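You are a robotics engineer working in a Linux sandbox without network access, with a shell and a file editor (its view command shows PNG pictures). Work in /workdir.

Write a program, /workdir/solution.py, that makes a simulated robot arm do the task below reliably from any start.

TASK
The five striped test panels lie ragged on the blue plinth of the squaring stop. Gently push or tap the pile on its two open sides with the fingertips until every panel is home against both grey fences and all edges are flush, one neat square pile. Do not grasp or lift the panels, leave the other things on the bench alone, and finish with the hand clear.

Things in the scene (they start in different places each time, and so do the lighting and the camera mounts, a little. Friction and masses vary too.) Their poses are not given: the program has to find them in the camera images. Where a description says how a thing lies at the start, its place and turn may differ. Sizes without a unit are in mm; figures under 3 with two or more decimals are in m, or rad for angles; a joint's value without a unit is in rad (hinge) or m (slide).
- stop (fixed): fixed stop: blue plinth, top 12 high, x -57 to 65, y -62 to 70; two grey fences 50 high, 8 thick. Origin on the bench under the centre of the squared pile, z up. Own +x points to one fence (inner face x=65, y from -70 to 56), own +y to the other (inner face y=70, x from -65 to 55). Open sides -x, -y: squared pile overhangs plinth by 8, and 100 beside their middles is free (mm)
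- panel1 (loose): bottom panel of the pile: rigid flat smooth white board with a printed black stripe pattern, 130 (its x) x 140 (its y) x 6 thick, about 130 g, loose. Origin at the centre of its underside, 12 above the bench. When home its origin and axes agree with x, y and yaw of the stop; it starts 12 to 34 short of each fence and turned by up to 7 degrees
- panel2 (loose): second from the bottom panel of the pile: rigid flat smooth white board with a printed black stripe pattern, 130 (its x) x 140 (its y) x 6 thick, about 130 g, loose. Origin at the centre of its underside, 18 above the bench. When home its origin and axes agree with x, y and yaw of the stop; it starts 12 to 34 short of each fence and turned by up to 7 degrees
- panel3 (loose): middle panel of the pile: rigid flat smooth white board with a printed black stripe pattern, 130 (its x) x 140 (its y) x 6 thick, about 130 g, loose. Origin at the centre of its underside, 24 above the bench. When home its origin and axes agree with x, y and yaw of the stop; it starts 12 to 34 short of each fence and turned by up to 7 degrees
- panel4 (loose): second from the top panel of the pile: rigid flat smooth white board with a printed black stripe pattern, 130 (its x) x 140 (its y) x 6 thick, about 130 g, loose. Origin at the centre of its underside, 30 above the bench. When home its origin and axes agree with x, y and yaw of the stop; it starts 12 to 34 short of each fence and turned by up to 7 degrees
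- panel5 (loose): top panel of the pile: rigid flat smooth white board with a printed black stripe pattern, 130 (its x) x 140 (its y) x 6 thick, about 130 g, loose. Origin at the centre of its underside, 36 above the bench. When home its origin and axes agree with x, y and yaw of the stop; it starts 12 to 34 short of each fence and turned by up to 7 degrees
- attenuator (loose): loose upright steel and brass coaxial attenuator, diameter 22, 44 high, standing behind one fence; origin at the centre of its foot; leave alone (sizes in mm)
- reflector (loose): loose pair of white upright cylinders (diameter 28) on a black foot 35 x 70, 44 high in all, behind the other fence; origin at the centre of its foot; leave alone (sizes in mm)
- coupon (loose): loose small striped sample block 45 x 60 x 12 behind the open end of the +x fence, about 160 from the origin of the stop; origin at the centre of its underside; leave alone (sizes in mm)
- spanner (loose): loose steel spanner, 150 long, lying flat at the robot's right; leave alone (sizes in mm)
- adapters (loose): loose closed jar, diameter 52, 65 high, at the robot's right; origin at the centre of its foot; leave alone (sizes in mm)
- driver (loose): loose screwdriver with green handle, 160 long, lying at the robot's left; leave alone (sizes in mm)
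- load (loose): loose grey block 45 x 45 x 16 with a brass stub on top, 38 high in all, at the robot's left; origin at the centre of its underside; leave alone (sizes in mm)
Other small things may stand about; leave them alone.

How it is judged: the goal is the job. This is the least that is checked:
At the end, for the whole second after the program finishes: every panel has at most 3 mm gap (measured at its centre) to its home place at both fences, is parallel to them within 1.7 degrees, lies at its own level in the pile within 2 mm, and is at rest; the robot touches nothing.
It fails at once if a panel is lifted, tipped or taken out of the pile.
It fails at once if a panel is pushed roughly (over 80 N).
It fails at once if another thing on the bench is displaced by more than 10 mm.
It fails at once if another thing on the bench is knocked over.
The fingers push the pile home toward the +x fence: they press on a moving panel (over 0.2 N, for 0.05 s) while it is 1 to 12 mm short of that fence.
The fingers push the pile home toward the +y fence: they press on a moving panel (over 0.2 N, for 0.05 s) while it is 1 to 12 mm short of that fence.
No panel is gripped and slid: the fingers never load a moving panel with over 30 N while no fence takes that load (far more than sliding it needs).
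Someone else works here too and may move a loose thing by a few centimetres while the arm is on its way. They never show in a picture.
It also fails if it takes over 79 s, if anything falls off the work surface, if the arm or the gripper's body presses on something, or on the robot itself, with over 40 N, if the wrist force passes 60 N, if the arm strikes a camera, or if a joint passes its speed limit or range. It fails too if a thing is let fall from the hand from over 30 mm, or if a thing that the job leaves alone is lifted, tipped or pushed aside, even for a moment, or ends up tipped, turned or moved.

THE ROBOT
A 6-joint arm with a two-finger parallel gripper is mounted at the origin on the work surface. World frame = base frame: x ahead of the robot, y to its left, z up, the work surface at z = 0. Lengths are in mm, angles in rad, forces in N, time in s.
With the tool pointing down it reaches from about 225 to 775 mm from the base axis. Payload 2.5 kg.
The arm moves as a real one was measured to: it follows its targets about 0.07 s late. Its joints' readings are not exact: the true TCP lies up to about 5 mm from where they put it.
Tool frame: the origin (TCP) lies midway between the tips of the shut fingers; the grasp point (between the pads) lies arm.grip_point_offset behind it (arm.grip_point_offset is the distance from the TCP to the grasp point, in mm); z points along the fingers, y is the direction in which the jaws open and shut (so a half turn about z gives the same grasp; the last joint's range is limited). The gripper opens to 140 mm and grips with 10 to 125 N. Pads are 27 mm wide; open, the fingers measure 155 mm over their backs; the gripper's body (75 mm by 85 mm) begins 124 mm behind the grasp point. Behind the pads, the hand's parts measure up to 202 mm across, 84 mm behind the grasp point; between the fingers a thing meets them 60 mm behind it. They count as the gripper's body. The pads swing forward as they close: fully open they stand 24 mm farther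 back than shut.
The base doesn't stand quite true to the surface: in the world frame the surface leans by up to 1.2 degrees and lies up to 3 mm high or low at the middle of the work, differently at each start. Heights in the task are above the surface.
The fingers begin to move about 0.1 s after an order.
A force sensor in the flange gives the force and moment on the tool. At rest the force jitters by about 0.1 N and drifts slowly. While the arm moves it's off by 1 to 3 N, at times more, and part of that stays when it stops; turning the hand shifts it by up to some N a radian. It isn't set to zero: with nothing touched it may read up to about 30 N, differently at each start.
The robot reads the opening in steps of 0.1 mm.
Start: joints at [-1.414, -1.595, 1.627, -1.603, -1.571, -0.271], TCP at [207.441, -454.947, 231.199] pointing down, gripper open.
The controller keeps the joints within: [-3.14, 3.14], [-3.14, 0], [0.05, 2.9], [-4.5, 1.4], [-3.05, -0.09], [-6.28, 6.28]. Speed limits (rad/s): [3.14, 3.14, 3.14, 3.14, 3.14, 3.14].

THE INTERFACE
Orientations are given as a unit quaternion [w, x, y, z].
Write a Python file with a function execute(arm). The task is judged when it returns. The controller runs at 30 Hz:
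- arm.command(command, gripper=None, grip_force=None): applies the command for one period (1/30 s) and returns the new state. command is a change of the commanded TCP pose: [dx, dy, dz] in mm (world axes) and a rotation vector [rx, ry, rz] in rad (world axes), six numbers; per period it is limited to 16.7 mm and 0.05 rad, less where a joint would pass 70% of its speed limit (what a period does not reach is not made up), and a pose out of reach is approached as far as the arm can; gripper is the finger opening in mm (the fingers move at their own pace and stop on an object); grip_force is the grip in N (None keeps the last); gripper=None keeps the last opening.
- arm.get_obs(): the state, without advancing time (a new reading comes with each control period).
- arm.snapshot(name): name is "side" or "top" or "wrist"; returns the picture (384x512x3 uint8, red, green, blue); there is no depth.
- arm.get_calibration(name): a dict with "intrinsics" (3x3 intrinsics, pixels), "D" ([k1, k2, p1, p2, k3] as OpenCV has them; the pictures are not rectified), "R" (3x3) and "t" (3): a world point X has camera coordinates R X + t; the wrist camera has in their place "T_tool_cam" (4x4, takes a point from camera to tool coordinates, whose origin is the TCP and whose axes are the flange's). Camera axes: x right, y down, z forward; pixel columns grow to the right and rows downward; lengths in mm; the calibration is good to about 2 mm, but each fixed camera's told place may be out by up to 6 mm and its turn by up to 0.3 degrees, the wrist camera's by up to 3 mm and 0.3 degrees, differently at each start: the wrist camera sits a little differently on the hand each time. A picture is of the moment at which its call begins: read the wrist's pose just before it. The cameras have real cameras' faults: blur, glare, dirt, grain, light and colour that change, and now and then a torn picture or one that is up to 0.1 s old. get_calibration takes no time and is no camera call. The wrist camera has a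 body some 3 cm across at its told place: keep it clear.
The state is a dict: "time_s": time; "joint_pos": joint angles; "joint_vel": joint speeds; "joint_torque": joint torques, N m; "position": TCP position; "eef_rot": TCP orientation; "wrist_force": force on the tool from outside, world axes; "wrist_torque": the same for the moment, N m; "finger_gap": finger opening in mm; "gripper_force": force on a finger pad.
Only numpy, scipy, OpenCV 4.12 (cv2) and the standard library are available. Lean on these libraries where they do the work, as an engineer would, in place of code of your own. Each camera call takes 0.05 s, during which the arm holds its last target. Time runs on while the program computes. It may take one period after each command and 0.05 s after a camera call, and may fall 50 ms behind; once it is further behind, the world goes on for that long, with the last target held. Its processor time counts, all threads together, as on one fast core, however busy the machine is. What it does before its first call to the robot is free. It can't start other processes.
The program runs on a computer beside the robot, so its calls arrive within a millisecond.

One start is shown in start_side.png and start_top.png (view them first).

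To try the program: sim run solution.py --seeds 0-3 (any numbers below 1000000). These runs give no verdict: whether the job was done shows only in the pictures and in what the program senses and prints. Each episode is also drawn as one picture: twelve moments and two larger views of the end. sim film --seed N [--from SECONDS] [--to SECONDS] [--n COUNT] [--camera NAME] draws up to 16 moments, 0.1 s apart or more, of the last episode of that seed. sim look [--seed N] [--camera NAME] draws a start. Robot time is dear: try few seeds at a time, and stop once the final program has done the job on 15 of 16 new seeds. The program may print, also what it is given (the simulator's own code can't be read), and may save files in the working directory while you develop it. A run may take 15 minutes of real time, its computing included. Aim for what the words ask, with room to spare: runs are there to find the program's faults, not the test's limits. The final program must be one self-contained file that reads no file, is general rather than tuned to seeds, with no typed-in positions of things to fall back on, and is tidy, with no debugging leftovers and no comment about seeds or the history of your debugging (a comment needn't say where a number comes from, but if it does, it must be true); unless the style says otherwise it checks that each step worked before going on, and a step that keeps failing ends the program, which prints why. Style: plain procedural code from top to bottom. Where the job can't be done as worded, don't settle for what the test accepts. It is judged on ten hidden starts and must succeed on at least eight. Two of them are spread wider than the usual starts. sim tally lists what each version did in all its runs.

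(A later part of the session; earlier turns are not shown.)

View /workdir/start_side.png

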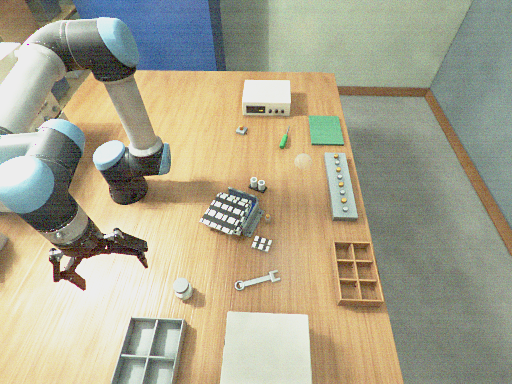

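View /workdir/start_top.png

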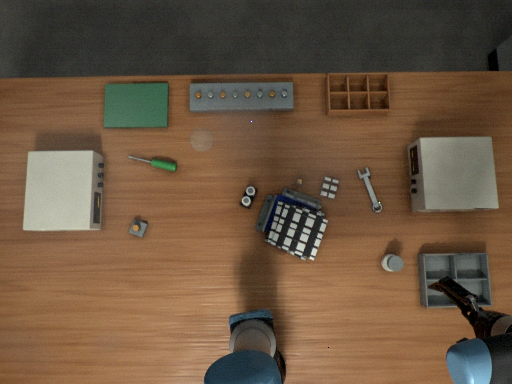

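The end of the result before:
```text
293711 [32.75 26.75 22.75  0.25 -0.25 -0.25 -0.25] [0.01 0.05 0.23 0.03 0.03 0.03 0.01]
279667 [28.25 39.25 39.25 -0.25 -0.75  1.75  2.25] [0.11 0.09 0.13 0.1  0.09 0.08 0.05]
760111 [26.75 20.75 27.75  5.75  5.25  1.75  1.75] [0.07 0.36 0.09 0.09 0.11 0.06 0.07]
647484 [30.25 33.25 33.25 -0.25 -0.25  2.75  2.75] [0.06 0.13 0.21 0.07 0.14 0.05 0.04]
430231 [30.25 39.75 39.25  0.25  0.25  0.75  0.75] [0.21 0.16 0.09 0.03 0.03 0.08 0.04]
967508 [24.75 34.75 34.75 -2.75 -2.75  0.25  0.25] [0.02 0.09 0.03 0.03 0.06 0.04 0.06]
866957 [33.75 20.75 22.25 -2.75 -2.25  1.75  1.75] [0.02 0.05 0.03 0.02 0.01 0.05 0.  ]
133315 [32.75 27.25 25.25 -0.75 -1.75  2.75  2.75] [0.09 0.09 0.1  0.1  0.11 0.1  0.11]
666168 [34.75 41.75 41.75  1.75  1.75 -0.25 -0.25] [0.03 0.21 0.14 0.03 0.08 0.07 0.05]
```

```bash
cd /workdir; sim run solution.py --seeds 4000-4003 | grep -v drawn; sim run solution.py --seeds 4004-4007 | grep -v drawn
```

```text
seed 4000: ran (44.93 s, 0.33 s of it while the program computed)
  peaks (forces smoothed over 0.04 s; joint_speed as a share of its limit): {'wrist_N': 24.62, 'joint_speed': 0.47}
  printed:
    Pile squared: the open sides stand -0.8 and -0.2 mm from home.
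seed 4001: ran (46.73 s, 0.43 s of it while the program computed)
  peaks (forces smoothed over 0.04 s; joint_speed as a share of its limit): {'wrist_N': 24.81, 'joint_speed': 0.5}
  printed:
    Pile squared: the open sides stand -0.8 and 0.2 mm from home.
seed 4002: ran (46.49 s, 0.33 s of it while the program computed)
  peaks (forces smoothed over 0.04 s; joint_speed as a share of its limit): {'wrist_N': 25.07, 'joint_speed': 0.51}
  printed:
    Pile squared: the open sides stand 0.2 and 0.8 mm from home.
seed 4003: ran (44.82 s, 0.38 s of it while the program computed)
  peaks (forces smoothed over 0.04 s; joint_speed as a share of its limit): {'wrist_N': 24.94, 'joint_speed': 0.46}
  printed:
    Pile squared: the open sides stand -0.2 and -1.2 mm from home.
4 run
seed 4004: ran (46.36 s, 0.33 s of it while the program computed)
  peaks (forces smoothed over 0.04 s; joint_speed as a share of its limit): {'wrist_N': 23.93, 'joint_speed': 0.52}
  printed:
    Pile squared: the open sides stand 0.8 and -0.2 mm from home.
seed 4005: ran (44.98 s, 0.34 s of it while the program computed)
  peaks (forces smoothed over 0.04 s; joint_speed as a share of its limit): {'wrist_N': 24.49, 'joint_speed': 0.46}
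  printed:
    Pile squared: the open sides stand -0.2 and -0.8 mm from home.
seed 4006: ran (46.03 s, 0.4 s of it while the program computed)
  peaks (forces smoothed over 0.04 s; joint_speed as a share of its limit): {'wrist_N': 24.74, 'joint_speed': 0.51}
  printed:
    Pile squared: the open sides stand -0.8 and -0.2 mm from home.
seed 4007: ran (45.4 s, 0.37 s of it while the program computed)
  peaks (forces smoothed over 0.04 s; joint_speed as a share of its limit): {'wrist_N': 24.29, 'joint_speed': 0.51}
  printed:
    Pile squared: the open sides stand -0.2 and -0.2 mm from home.
4 run
```

```bash
cd /workdir; sim run solution.py --seeds 4008-4011 | grep -v drawn; sim run solution.py --seeds 4012-4015 | grep -v drawn; python3 - <<'E'
import cv2,glob,numpy as np
I=[cv2.imread(sorted(glob.glob(f'pics/film_*_{s}.png'))[-1]) for s in range(4000,4016)]
W=[cv2.resize(i[675:945,50:350],None,fx=1.6,fy=1.6,interpolation=cv2.INTER_CUBIC) for i in I]
cv2.imwrite('/tmp/z.png',np.vstack([np.hstack(W[i:i+4]) for i in range(0,16,4)]))
# side view at start against side view at end
T=[np.hstack([i[30:200,90:230],i[480:650,990:1130]]) for i in I]
cv2.imwrite('/tmp/z2.png',cv2.resize(np.vstack([np.hstack(T[i:i+4]) for i in range(0,16,4)]),None,fx=1.7,fy=1.7,interpolation=cv2.INTER_CUBIC))
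E
```

View /tmp/z.png

View /tmp/z2.png

```text
seed 4008: ran (43.6 s, 0.43 s of it while the program computed)
  peaks (forces smoothed over 0.04 s; joint_speed as a share of its limit): {'wrist_N': 24.62, 'joint_speed': 0.46}
  printed:
    Pile squared: the open sides stand -0.8 and -0.8 mm from home.
seed 4009: ran (46.22 s, 0.52 s of it while the program computed)
  peaks (forces smoothed over 0.04 s; joint_speed as a share of its limit): {'wrist_N': 24.09, 'joint_speed': 0.48}
  printed:
    Pile squared: the open sides stand -0.8 and -0.2 mm from home.
seed 4010: ran (45.82 s, 0.28 s of it while the program computed)
  peaks (forces smoothed over 0.04 s; joint_speed as a share of its limit): {'wrist_N': 24.79, 'joint_speed': 0.44}
  printed:
    Pile squared: the open sides stand -0.8 and -0.2 mm from home.
seed 4011: ran (44.76 s, 0.49 s of it while the program computed)
  peaks (forces smoothed over 0.04 s; joint_speed as a share of its limit): {'wrist_N': 24.9, 'joint_speed': 0.49}
  printed:
    Pile squared: the open sides stand -0.8 and -0.8 mm from home.
4 run
seed 4012: ran (45.29 s, 0.39 s of it while the program computed)
  peaks (forces smoothed over 0.04 s; joint_speed as a share of its limit): {'wrist_N': 24.39, 'joint_speed': 0.49}
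  printed:
    Pile squared: the open sides stand 0.2 and 0.2 mm from home.
seed 4013: ran (45.45 s, 0.52 s of it while the program computed)
  peaks (forces smoothed over 0.04 s; joint_speed as a share of its limit): {'wrist_N': 25.18, 'joint_speed': 0.46}
  printed:
    Pile squared: the open sides stand 0.2 and -0.2 mm from home.
seed 4014: ran (43.97 s, 0.47 s of it while the program computed)
  peaks (forces smoothed over 0.04 s; joint_speed as a share of its limit): {'wrist_N': 24.25, 'joint_speed': 0.48}
  printed:
    Pile squared: the open sides stand -0.2 and -0.2 mm from home.
seed 4015: ran (45.92 s, 0.42 s of it while the program computed)
  peaks (forces smoothed over 0.04 s; joint_speed as a share of its limit): {'wrist_N': 24.68, 'joint_speed': 0.45}
  printed:
    Pile squared: the open sides stand -0.2 and -0.2 mm from home.
4 run
```

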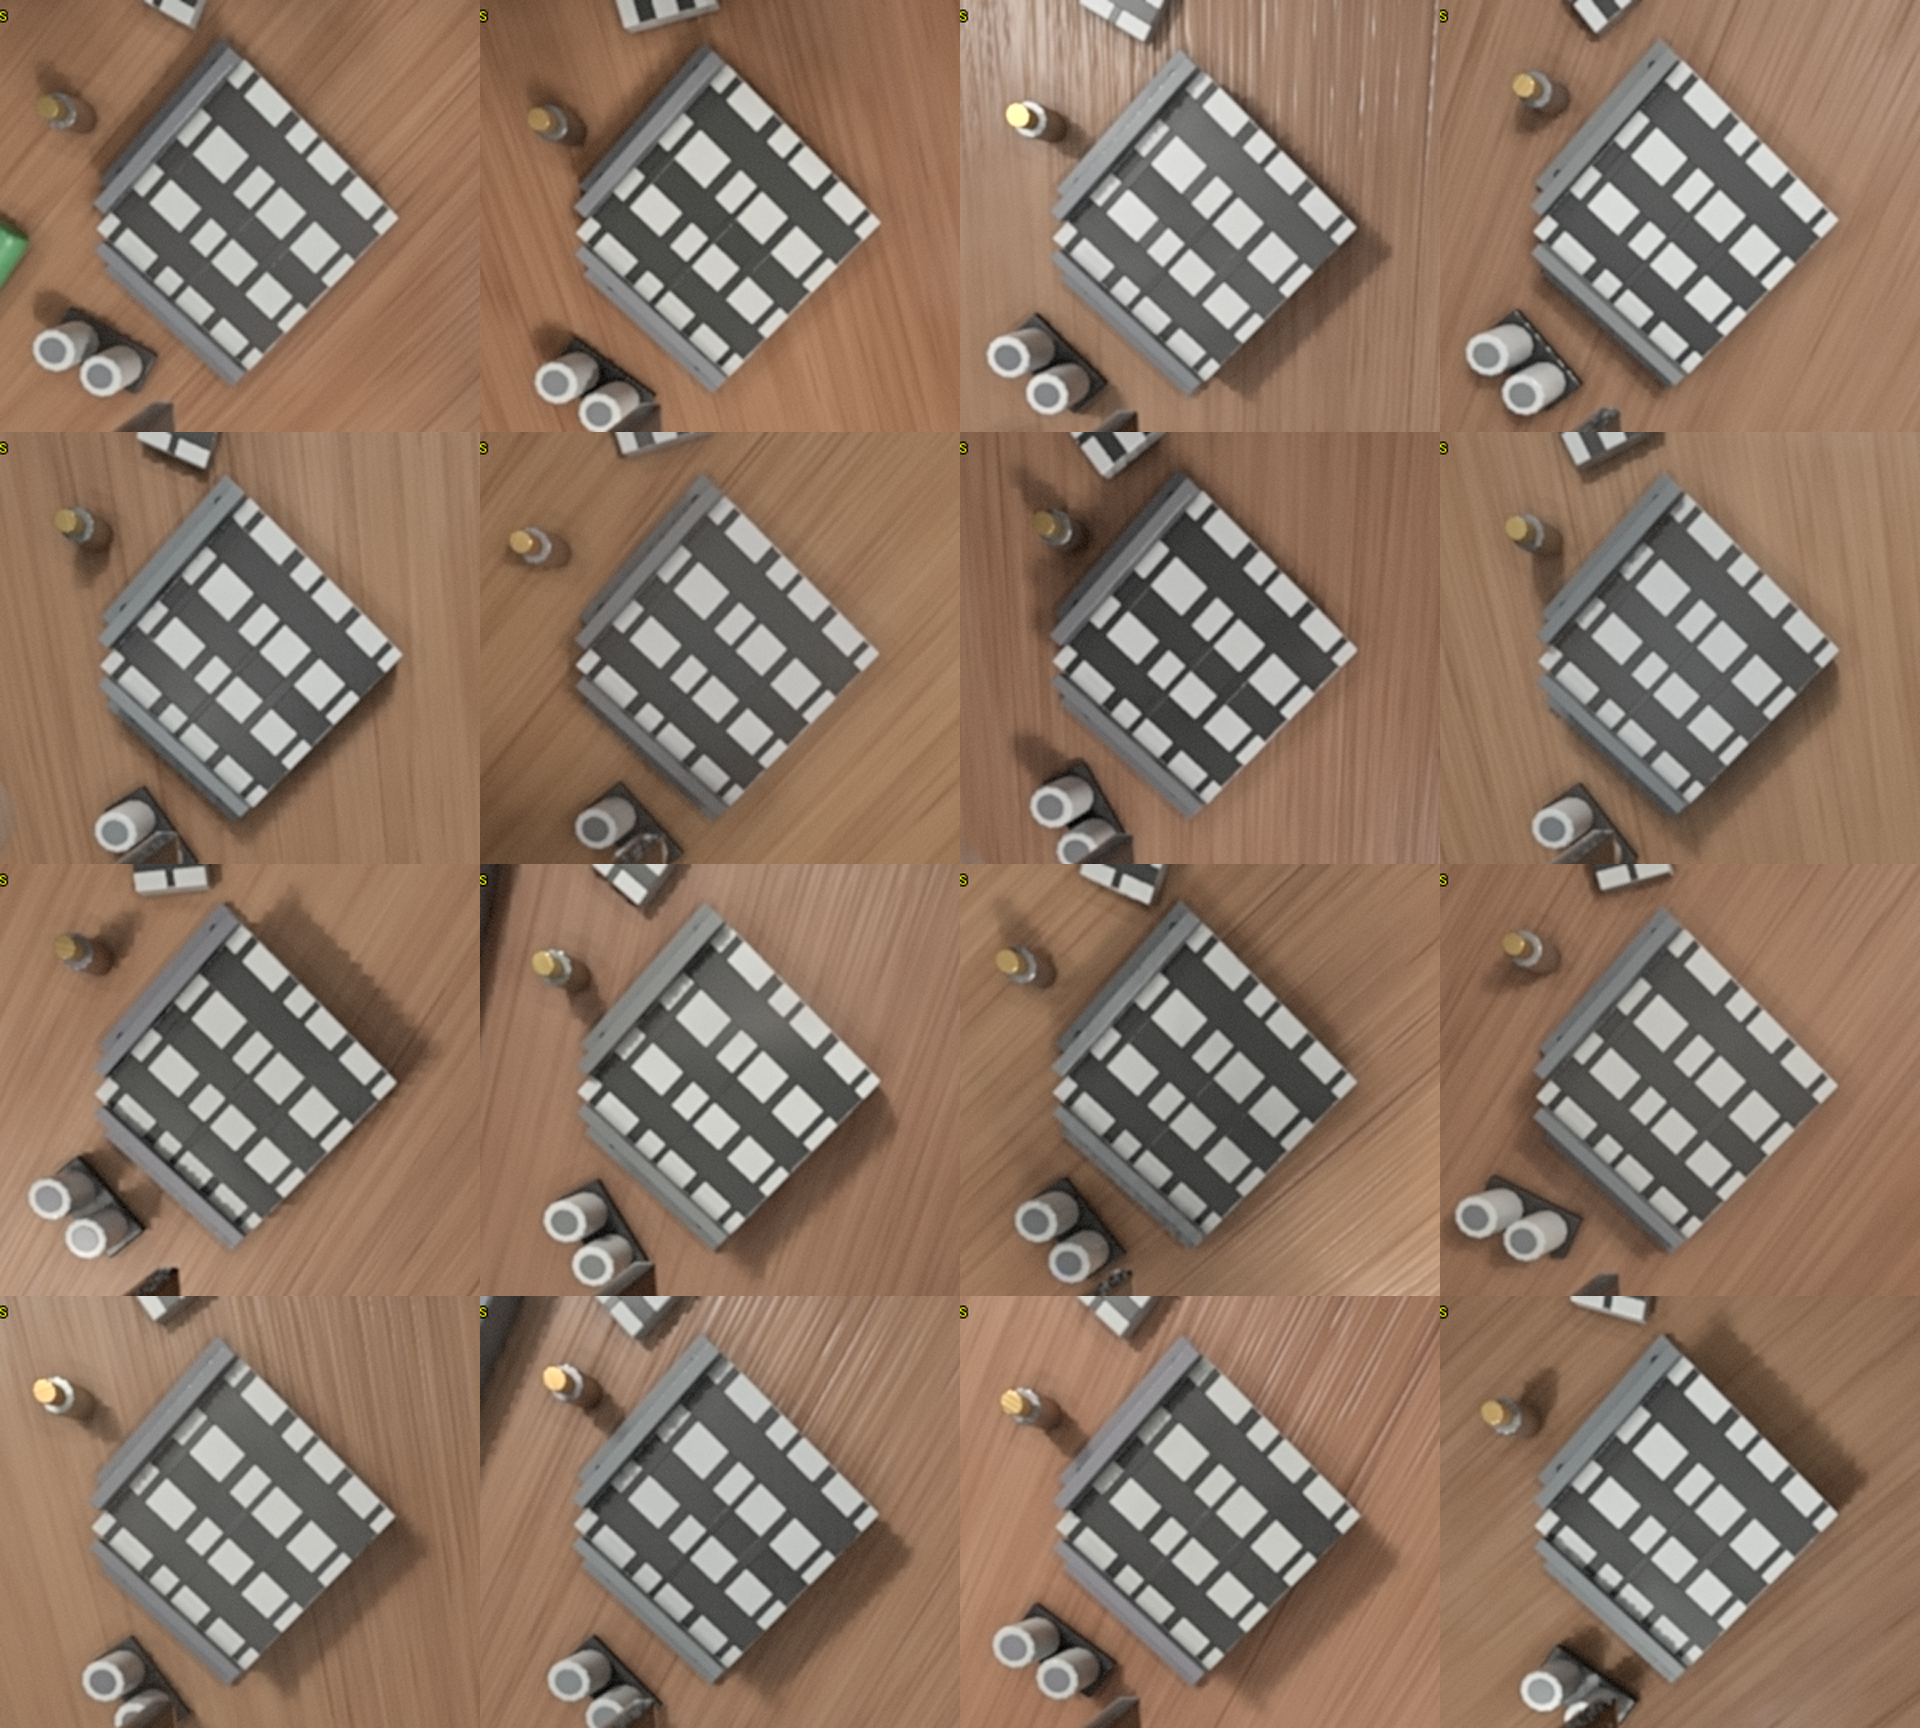

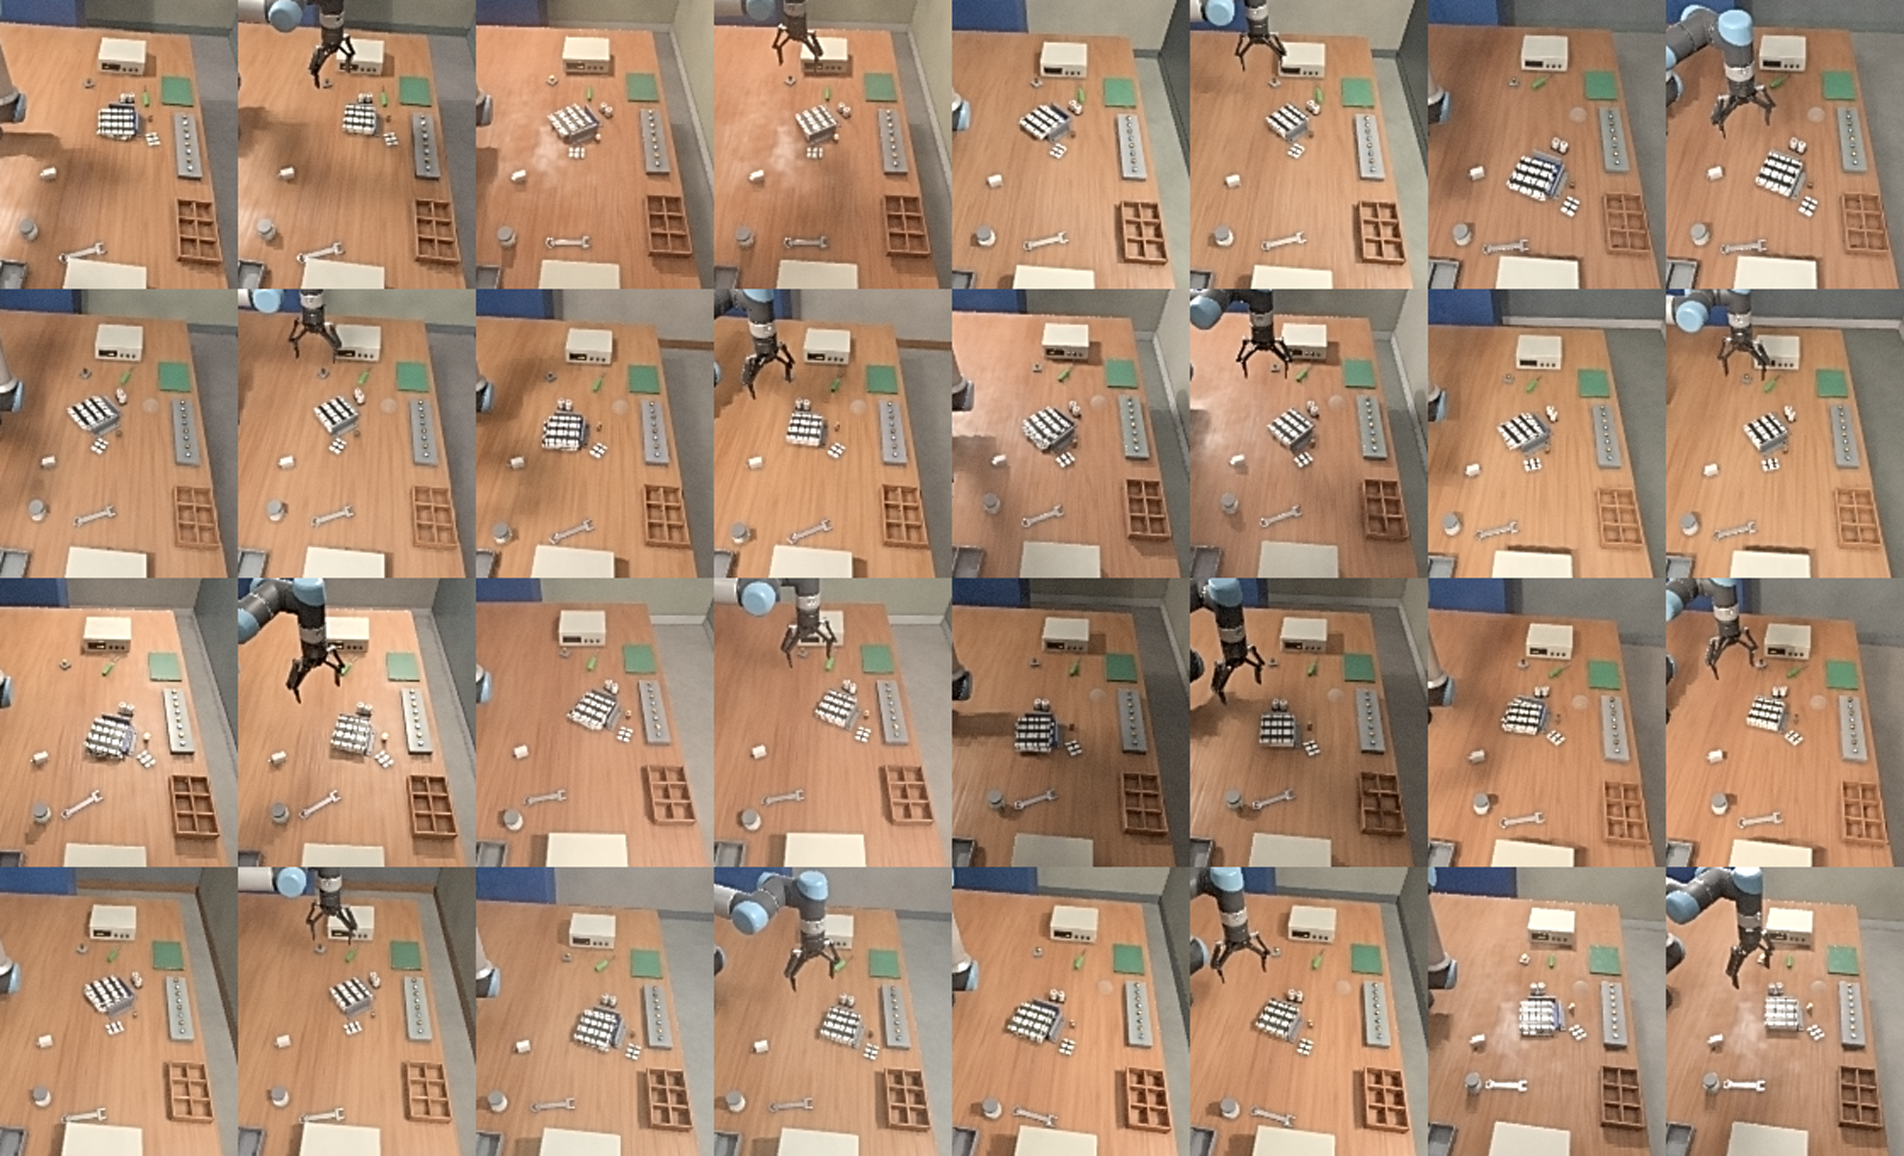

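```bash
cd /workdir; sim tally | tail -30; sed -n 18,48p solution.py; sed -n '/^# -* steps/,$p' solution.py; rm -rf dev*.py probe*.py exp.py watch.py wrap.py show.py d lk __pycache__; ls
```

```text
versions 1-5: 8 runs
version 6, dev.py: 1 runs, on seeds 11; peak wrist force 18 N, highest fall 0 mm, largest shift of a thing to be left alone 0 mm
version 7, dev.py: 1 runs, on seeds 11; peak wrist force 15 N, highest fall 0 mm, largest shift of a thing to be left alone 0 mm
version 8, dev.py: 2 runs, on seeds 3,9; peak wrist force 15 N, highest fall 0 mm, largest shift of a thing to be left alone 0 mm
version 9, dev.py: 1 runs, on seeds 3; peak wrist force 25 N, highest fall 0 mm, largest shift of a thing to be left alone 0 mm
version 10, dev.py: 1 runs, on seeds 3; peak wrist force 25 N, highest fall 0 mm, largest shift of a thing to be left alone 0 mm
version 11, dev.py: 2 runs, on seeds 9,11; peak wrist force 25 N, highest fall 0 mm, largest shift of a thing to be left alone 0 mm
version 12, dev.py: 4 runs, on seeds 109,120,122,138; peak wrist force 25 N, highest fall 0 mm, largest shift of a thing to be left alone 0 mm
version 13, solution.py: 4 runs, on seeds 2000-2003; peak wrist force 25 N, highest fall 0 mm, largest shift of a thing to be left alone 0 mm
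version 14, dev.py: 1 runs, on seeds 2000; peak wrist force 25 N, highest fall 0 mm, largest shift of a thing to be left alone 0 mm
version 15, solution.py: 4 runs, on seeds 3000-3003; peak wrist force 25 N, highest fall 0 mm, largest shift of a thing to be left alone 0 mm
version 16, dev.py: 1 runs, on seeds 3003; peak wrist force 25 N, highest fall 0 mm, largest shift of a thing to be left alone 0 mm
version 17, solution.py as it stands: 16 runs, on seeds 4000-4015; peak wrist force 25 N, highest fall 0 mm, largest shift of a thing to be left alone 0 mm
RATE = 30.0
TIME_LIMIT = 79.0

# The stop and the pile, in the stop's frame.
HALF_PANEL = (65.0, 70.0)
FENCE_SPAN = ((-70.0, 56.0), (-65.0, 55.0))
FENCE_THICKNESS, FENCE_TOP = 8.0, 50.0
FLANGE_REACH, FLANGE_TOP = 31.0, 4.0    # each fence's foot, reaching back from its inner face
PILE_MIDDLE, PILE_TOP = 27.0, 42.0
START_OVERHANG = 42.0       # of the corner of a panel that starts far out and turned
TURNED_REACH = 5.0          # how far a turned panel's corner may reach past its last stripe
WIDEST_STRIPE = 28.0        # no black band on a panel is wider

# The hand.
HALF_PAD = 13.5             # from the TCP to the pads' pushing sides
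FINGER_GAP = 70.0
HALF_SWATH = 48.0           # half the width that the fingers sweep
VIEW_HEIGHT = 455.0         # of the wrist camera when it looks at the whole stop
HOVER_HEIGHT, HOVER_BACK = 85.0, 80.0
TIP_CLEARANCE = 6.0         # fingertips above the bench, well below the bottom panel
LANDING_MARGIN = 16.0       # between the pile and the descending fingers
PUSH_GIVE = 2.5             # how far the hand may yield up or down in a push

# Forces and checks.
TOUCH_FORCE, HOME_FORCE, CORNER_FORCE = 5.0, 24.0, 18.0
HOME_TOLERANCE = 12.0       # between where the pile stops and where the camera saw its home
NEARLY_FLUSH = 10.0         # a side that sticks out more gets another push of its own
FLUSH = 2.5
SIDE_TIME, CORNER_TIME = 13.0, 16.0     # s, allowed for a side push and for a corner push

UP = np.array([0.0, 0.0, 1.0])
# ---------------------------------------------------------------- steps

def view_from_above(arm, spot, yaw):
    """Wrist view from straight over a spot, with the fingers opened out of the way."""
    offset = pointing_down(yaw).apply(np.array(arm.get_calibration("wrist")["T_tool_cam"])[:3, 3])
    move_to(arm, np.r_[spot[:2], VIEW_HEIGHT] - offset, yaw, 140.0)
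    return take_view(arm, "wrist")


def view_from_open_corner(arm, stop):
    """From over the open corner both open sides are seen edge-on, so no panel hides another."""
    corner = to_world(stop, [-HALF_PANEL[0], -HALF_PANEL[1], 0])
    return view_from_above(arm, corner, stop[3] - np.pi / 4)


def locate_stop(arm):
    """Stop poses as seen from over the pile and from over the open corner, once the two agree."""
    for centre in pile_candidates([take_view(arm, name) for name in ("top", "side")], 2):
        bearing = np.arctan2(centre[1], centre[0])
        for turn in (0.0, -0.6):
            view = view_from_above(arm, centre + 45.0 * heading(bearing)[:2], bearing + turn)
            rough, score = match_stop(view, centre)
            if score < 0.5:
                continue
            first, _ = fit_stop(view, rough)
            second, seen = fit_stop(view_from_open_corner(arm, first), first)
            if seen > 0.6 and np.linalg.norm(second[:2] - first[:2]) < 14.0 and abs(second[3] - first[3]) < 0.025:
                return first, second
    raise StepFailed("the stop was not found in the pictures")


def inspect_pile(arm, first, second):
    """How far the worse half of each open side sticks out.

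    The picture is taken from where the second stop pose was measured, so calibration errors cancel.
    """
    view = view_from_open_corner(arm, first)
    return np.array([max(overhang(view, second, side, low, low + 60.0, squared=True) for low in (-60.0, 0.0))
                     for side in (0, 1)])


def land_beside(arm, stop, side, bench_z):
    """Lower the fingertips beside an open side. Returns their distance from home and the bench's z.

    On a side's first visit bench_z is None, and the bench is found by touch.
    """
    yaw = stop[3] + side * np.pi / 2
    home = -HALF_PANEL[side] - HALF_PAD
    first_visit = bench_z is None
    middle = -18.0 if first_visit and side == 0 else -5.0     # at first the pile lies toward -y
    for lane in (middle, middle + 8.0, middle - 8.0):
        move_to(arm, to_world(stop, side_point(side, home - HOVER_BACK, lane, HOVER_HEIGHT)), yaw, FINGER_GAP)
        view = take_view(arm, "wrist")
        edge = overhang(view, stop, side, lane - HALF_SWATH, lane + HALF_SWATH, squared=False)
        reach = max(edge + TURNED_REACH, START_OVERHANG)
        run_up = reach + LANDING_MARGIN
        if not strip_is_clear(view, stop, side, lane, reach + 4.0, run_up + 2 * HALF_PAD + 5.0):
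            continue
        move_to(arm, to_world(stop, side_point(side, home - run_up, lane, FENCE_TOP)), yaw)
        if first_visit:
            legs = ((FENCE_TOP - 5.0, 30.0), (25.0, 6.0))
            touched, tip = feel_along(arm, -UP, legs, TOUCH_FORCE, hold(arm, 4))
            if touched and tip[2] < stop[2] + 5.0:
                move_by(arm, UP * TIP_CLEARANCE)
                return run_up, tip[2]
        elif lower_to(arm, bench_z + TIP_CLEARANCE):
            return run_up, bench_z
        move_by(arm, UP * HOVER_HEIGHT)
    raise StepFailed(f"no free bench to set the fingers on beside the -{'xy'[side]} side")


def push_side(arm, stop, side, run_up):
    """Push until the fence takes the load, back off and rise. Returns how far past home it stopped."""
    forward = heading(stop[3] + side * np.pi / 2)
    legs = ((run_up - 8.0, 20.0), (8.0 + HOME_TOLERANCE, 8.0))
    stopped, tip = feel_along(arm, forward, legs, HOME_FORCE, hold(arm, 4), PUSH_GIVE)
    move_by(arm, -10.0 * forward, speed=50.0)
    move_by(arm, UP * (stop[2] + HOVER_HEIGHT - tip[2]))
    if not stopped:
        raise StepFailed(f"the push toward the +{'xy'[side]} fence met nothing firm")
    return (tip - stop[:3]) @ forward + HALF_PANEL[side] + HALF_PAD


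def push_corner(arm, stop, ends, bench_z):
    """With one finger on each open side, press the pile to each fence and then into the corner.

    Returns whether every press met a firm stop.
    """
    x_way, y_way, diagonal = (heading(stop[3] + angle) for angle in (0.0, np.pi / 2, np.pi / 4))
    corner = to_world(stop, np.r_[ends - HALF_PANEL - LANDING_MARGIN, FENCE_TOP + 10.0])
    move_to(arm, corner + diagonal * (FINGER_GAP / 2 - HALF_PAD), stop[3] + np.pi / 4, FINGER_GAP)
    if not lower_to(arm, bench_z + TIP_CLEARANCE):
        move_by(arm, UP * HOVER_HEIGHT)
        return False
    zero = hold(arm, 4)
    firm, _ = feel_along(arm, diagonal, ((12.0, 20.0), (25.0, 10.0)), CORNER_FORCE / 2, zero, PUSH_GIVE / 2)
    for last, direction in ((diagonal, x_way), (x_way, y_way), (y_way, diagonal)):
        if firm:
            ease_off(arm, last, zero)
            firm, _ = feel_along(arm, direction, ((15.0, 8.0),), CORNER_FORCE, zero, PUSH_GIVE / 2)
    move_by(arm, -10.0 * diagonal, speed=50.0)
    return firm


def square_pile(arm):
    """Push the sides that stick out, finish at the corner, and repeat until the pile looks flush."""
    first, second = locate_stop(arm)
    stop = (first + second) / 2
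    bench_z, ends = [None, None], np.zeros(2)
    ragged_sides = [0, 1]
    trouble = "finding the stop took too long"
    while arm.get_obs()["time_s"] + SIDE_TIME * len(ragged_sides) + CORNER_TIME < TIME_LIMIT:
        pressed = False
        if ragged_sides:
            for side in ragged_sides:
                run_up, bench_z[side] = land_beside(arm, stop, side, bench_z[side])
                ends[side] = push_side(arm, stop, side, run_up)
        else:
            pressed = push_corner(arm, stop, ends, np.mean(bench_z))
        out = inspect_pile(arm, first, second)
        if pressed and out.max() <= FLUSH:
            print(f"Pile squared: the open sides stand {out[0]:.1f} and {out[1]:.1f} mm from home.")
            return
        ragged_sides = [side for side in (0, 1) if out[side] > NEARLY_FLUSH or ends[side] < -HOME_TOLERANCE]
        trouble = f"the pile is not confirmed home (its sides stick out {out[0]:.1f} and {out[1]:.1f} mm)"
    raise StepFailed(f"out of time: {trouble}")


def execute(arm):
    try:
        square_pile(arm)
    except StepFailed as failure:
        print("Stopped:", failure)
pics
solution.py
start_side.png
start_top.png
```

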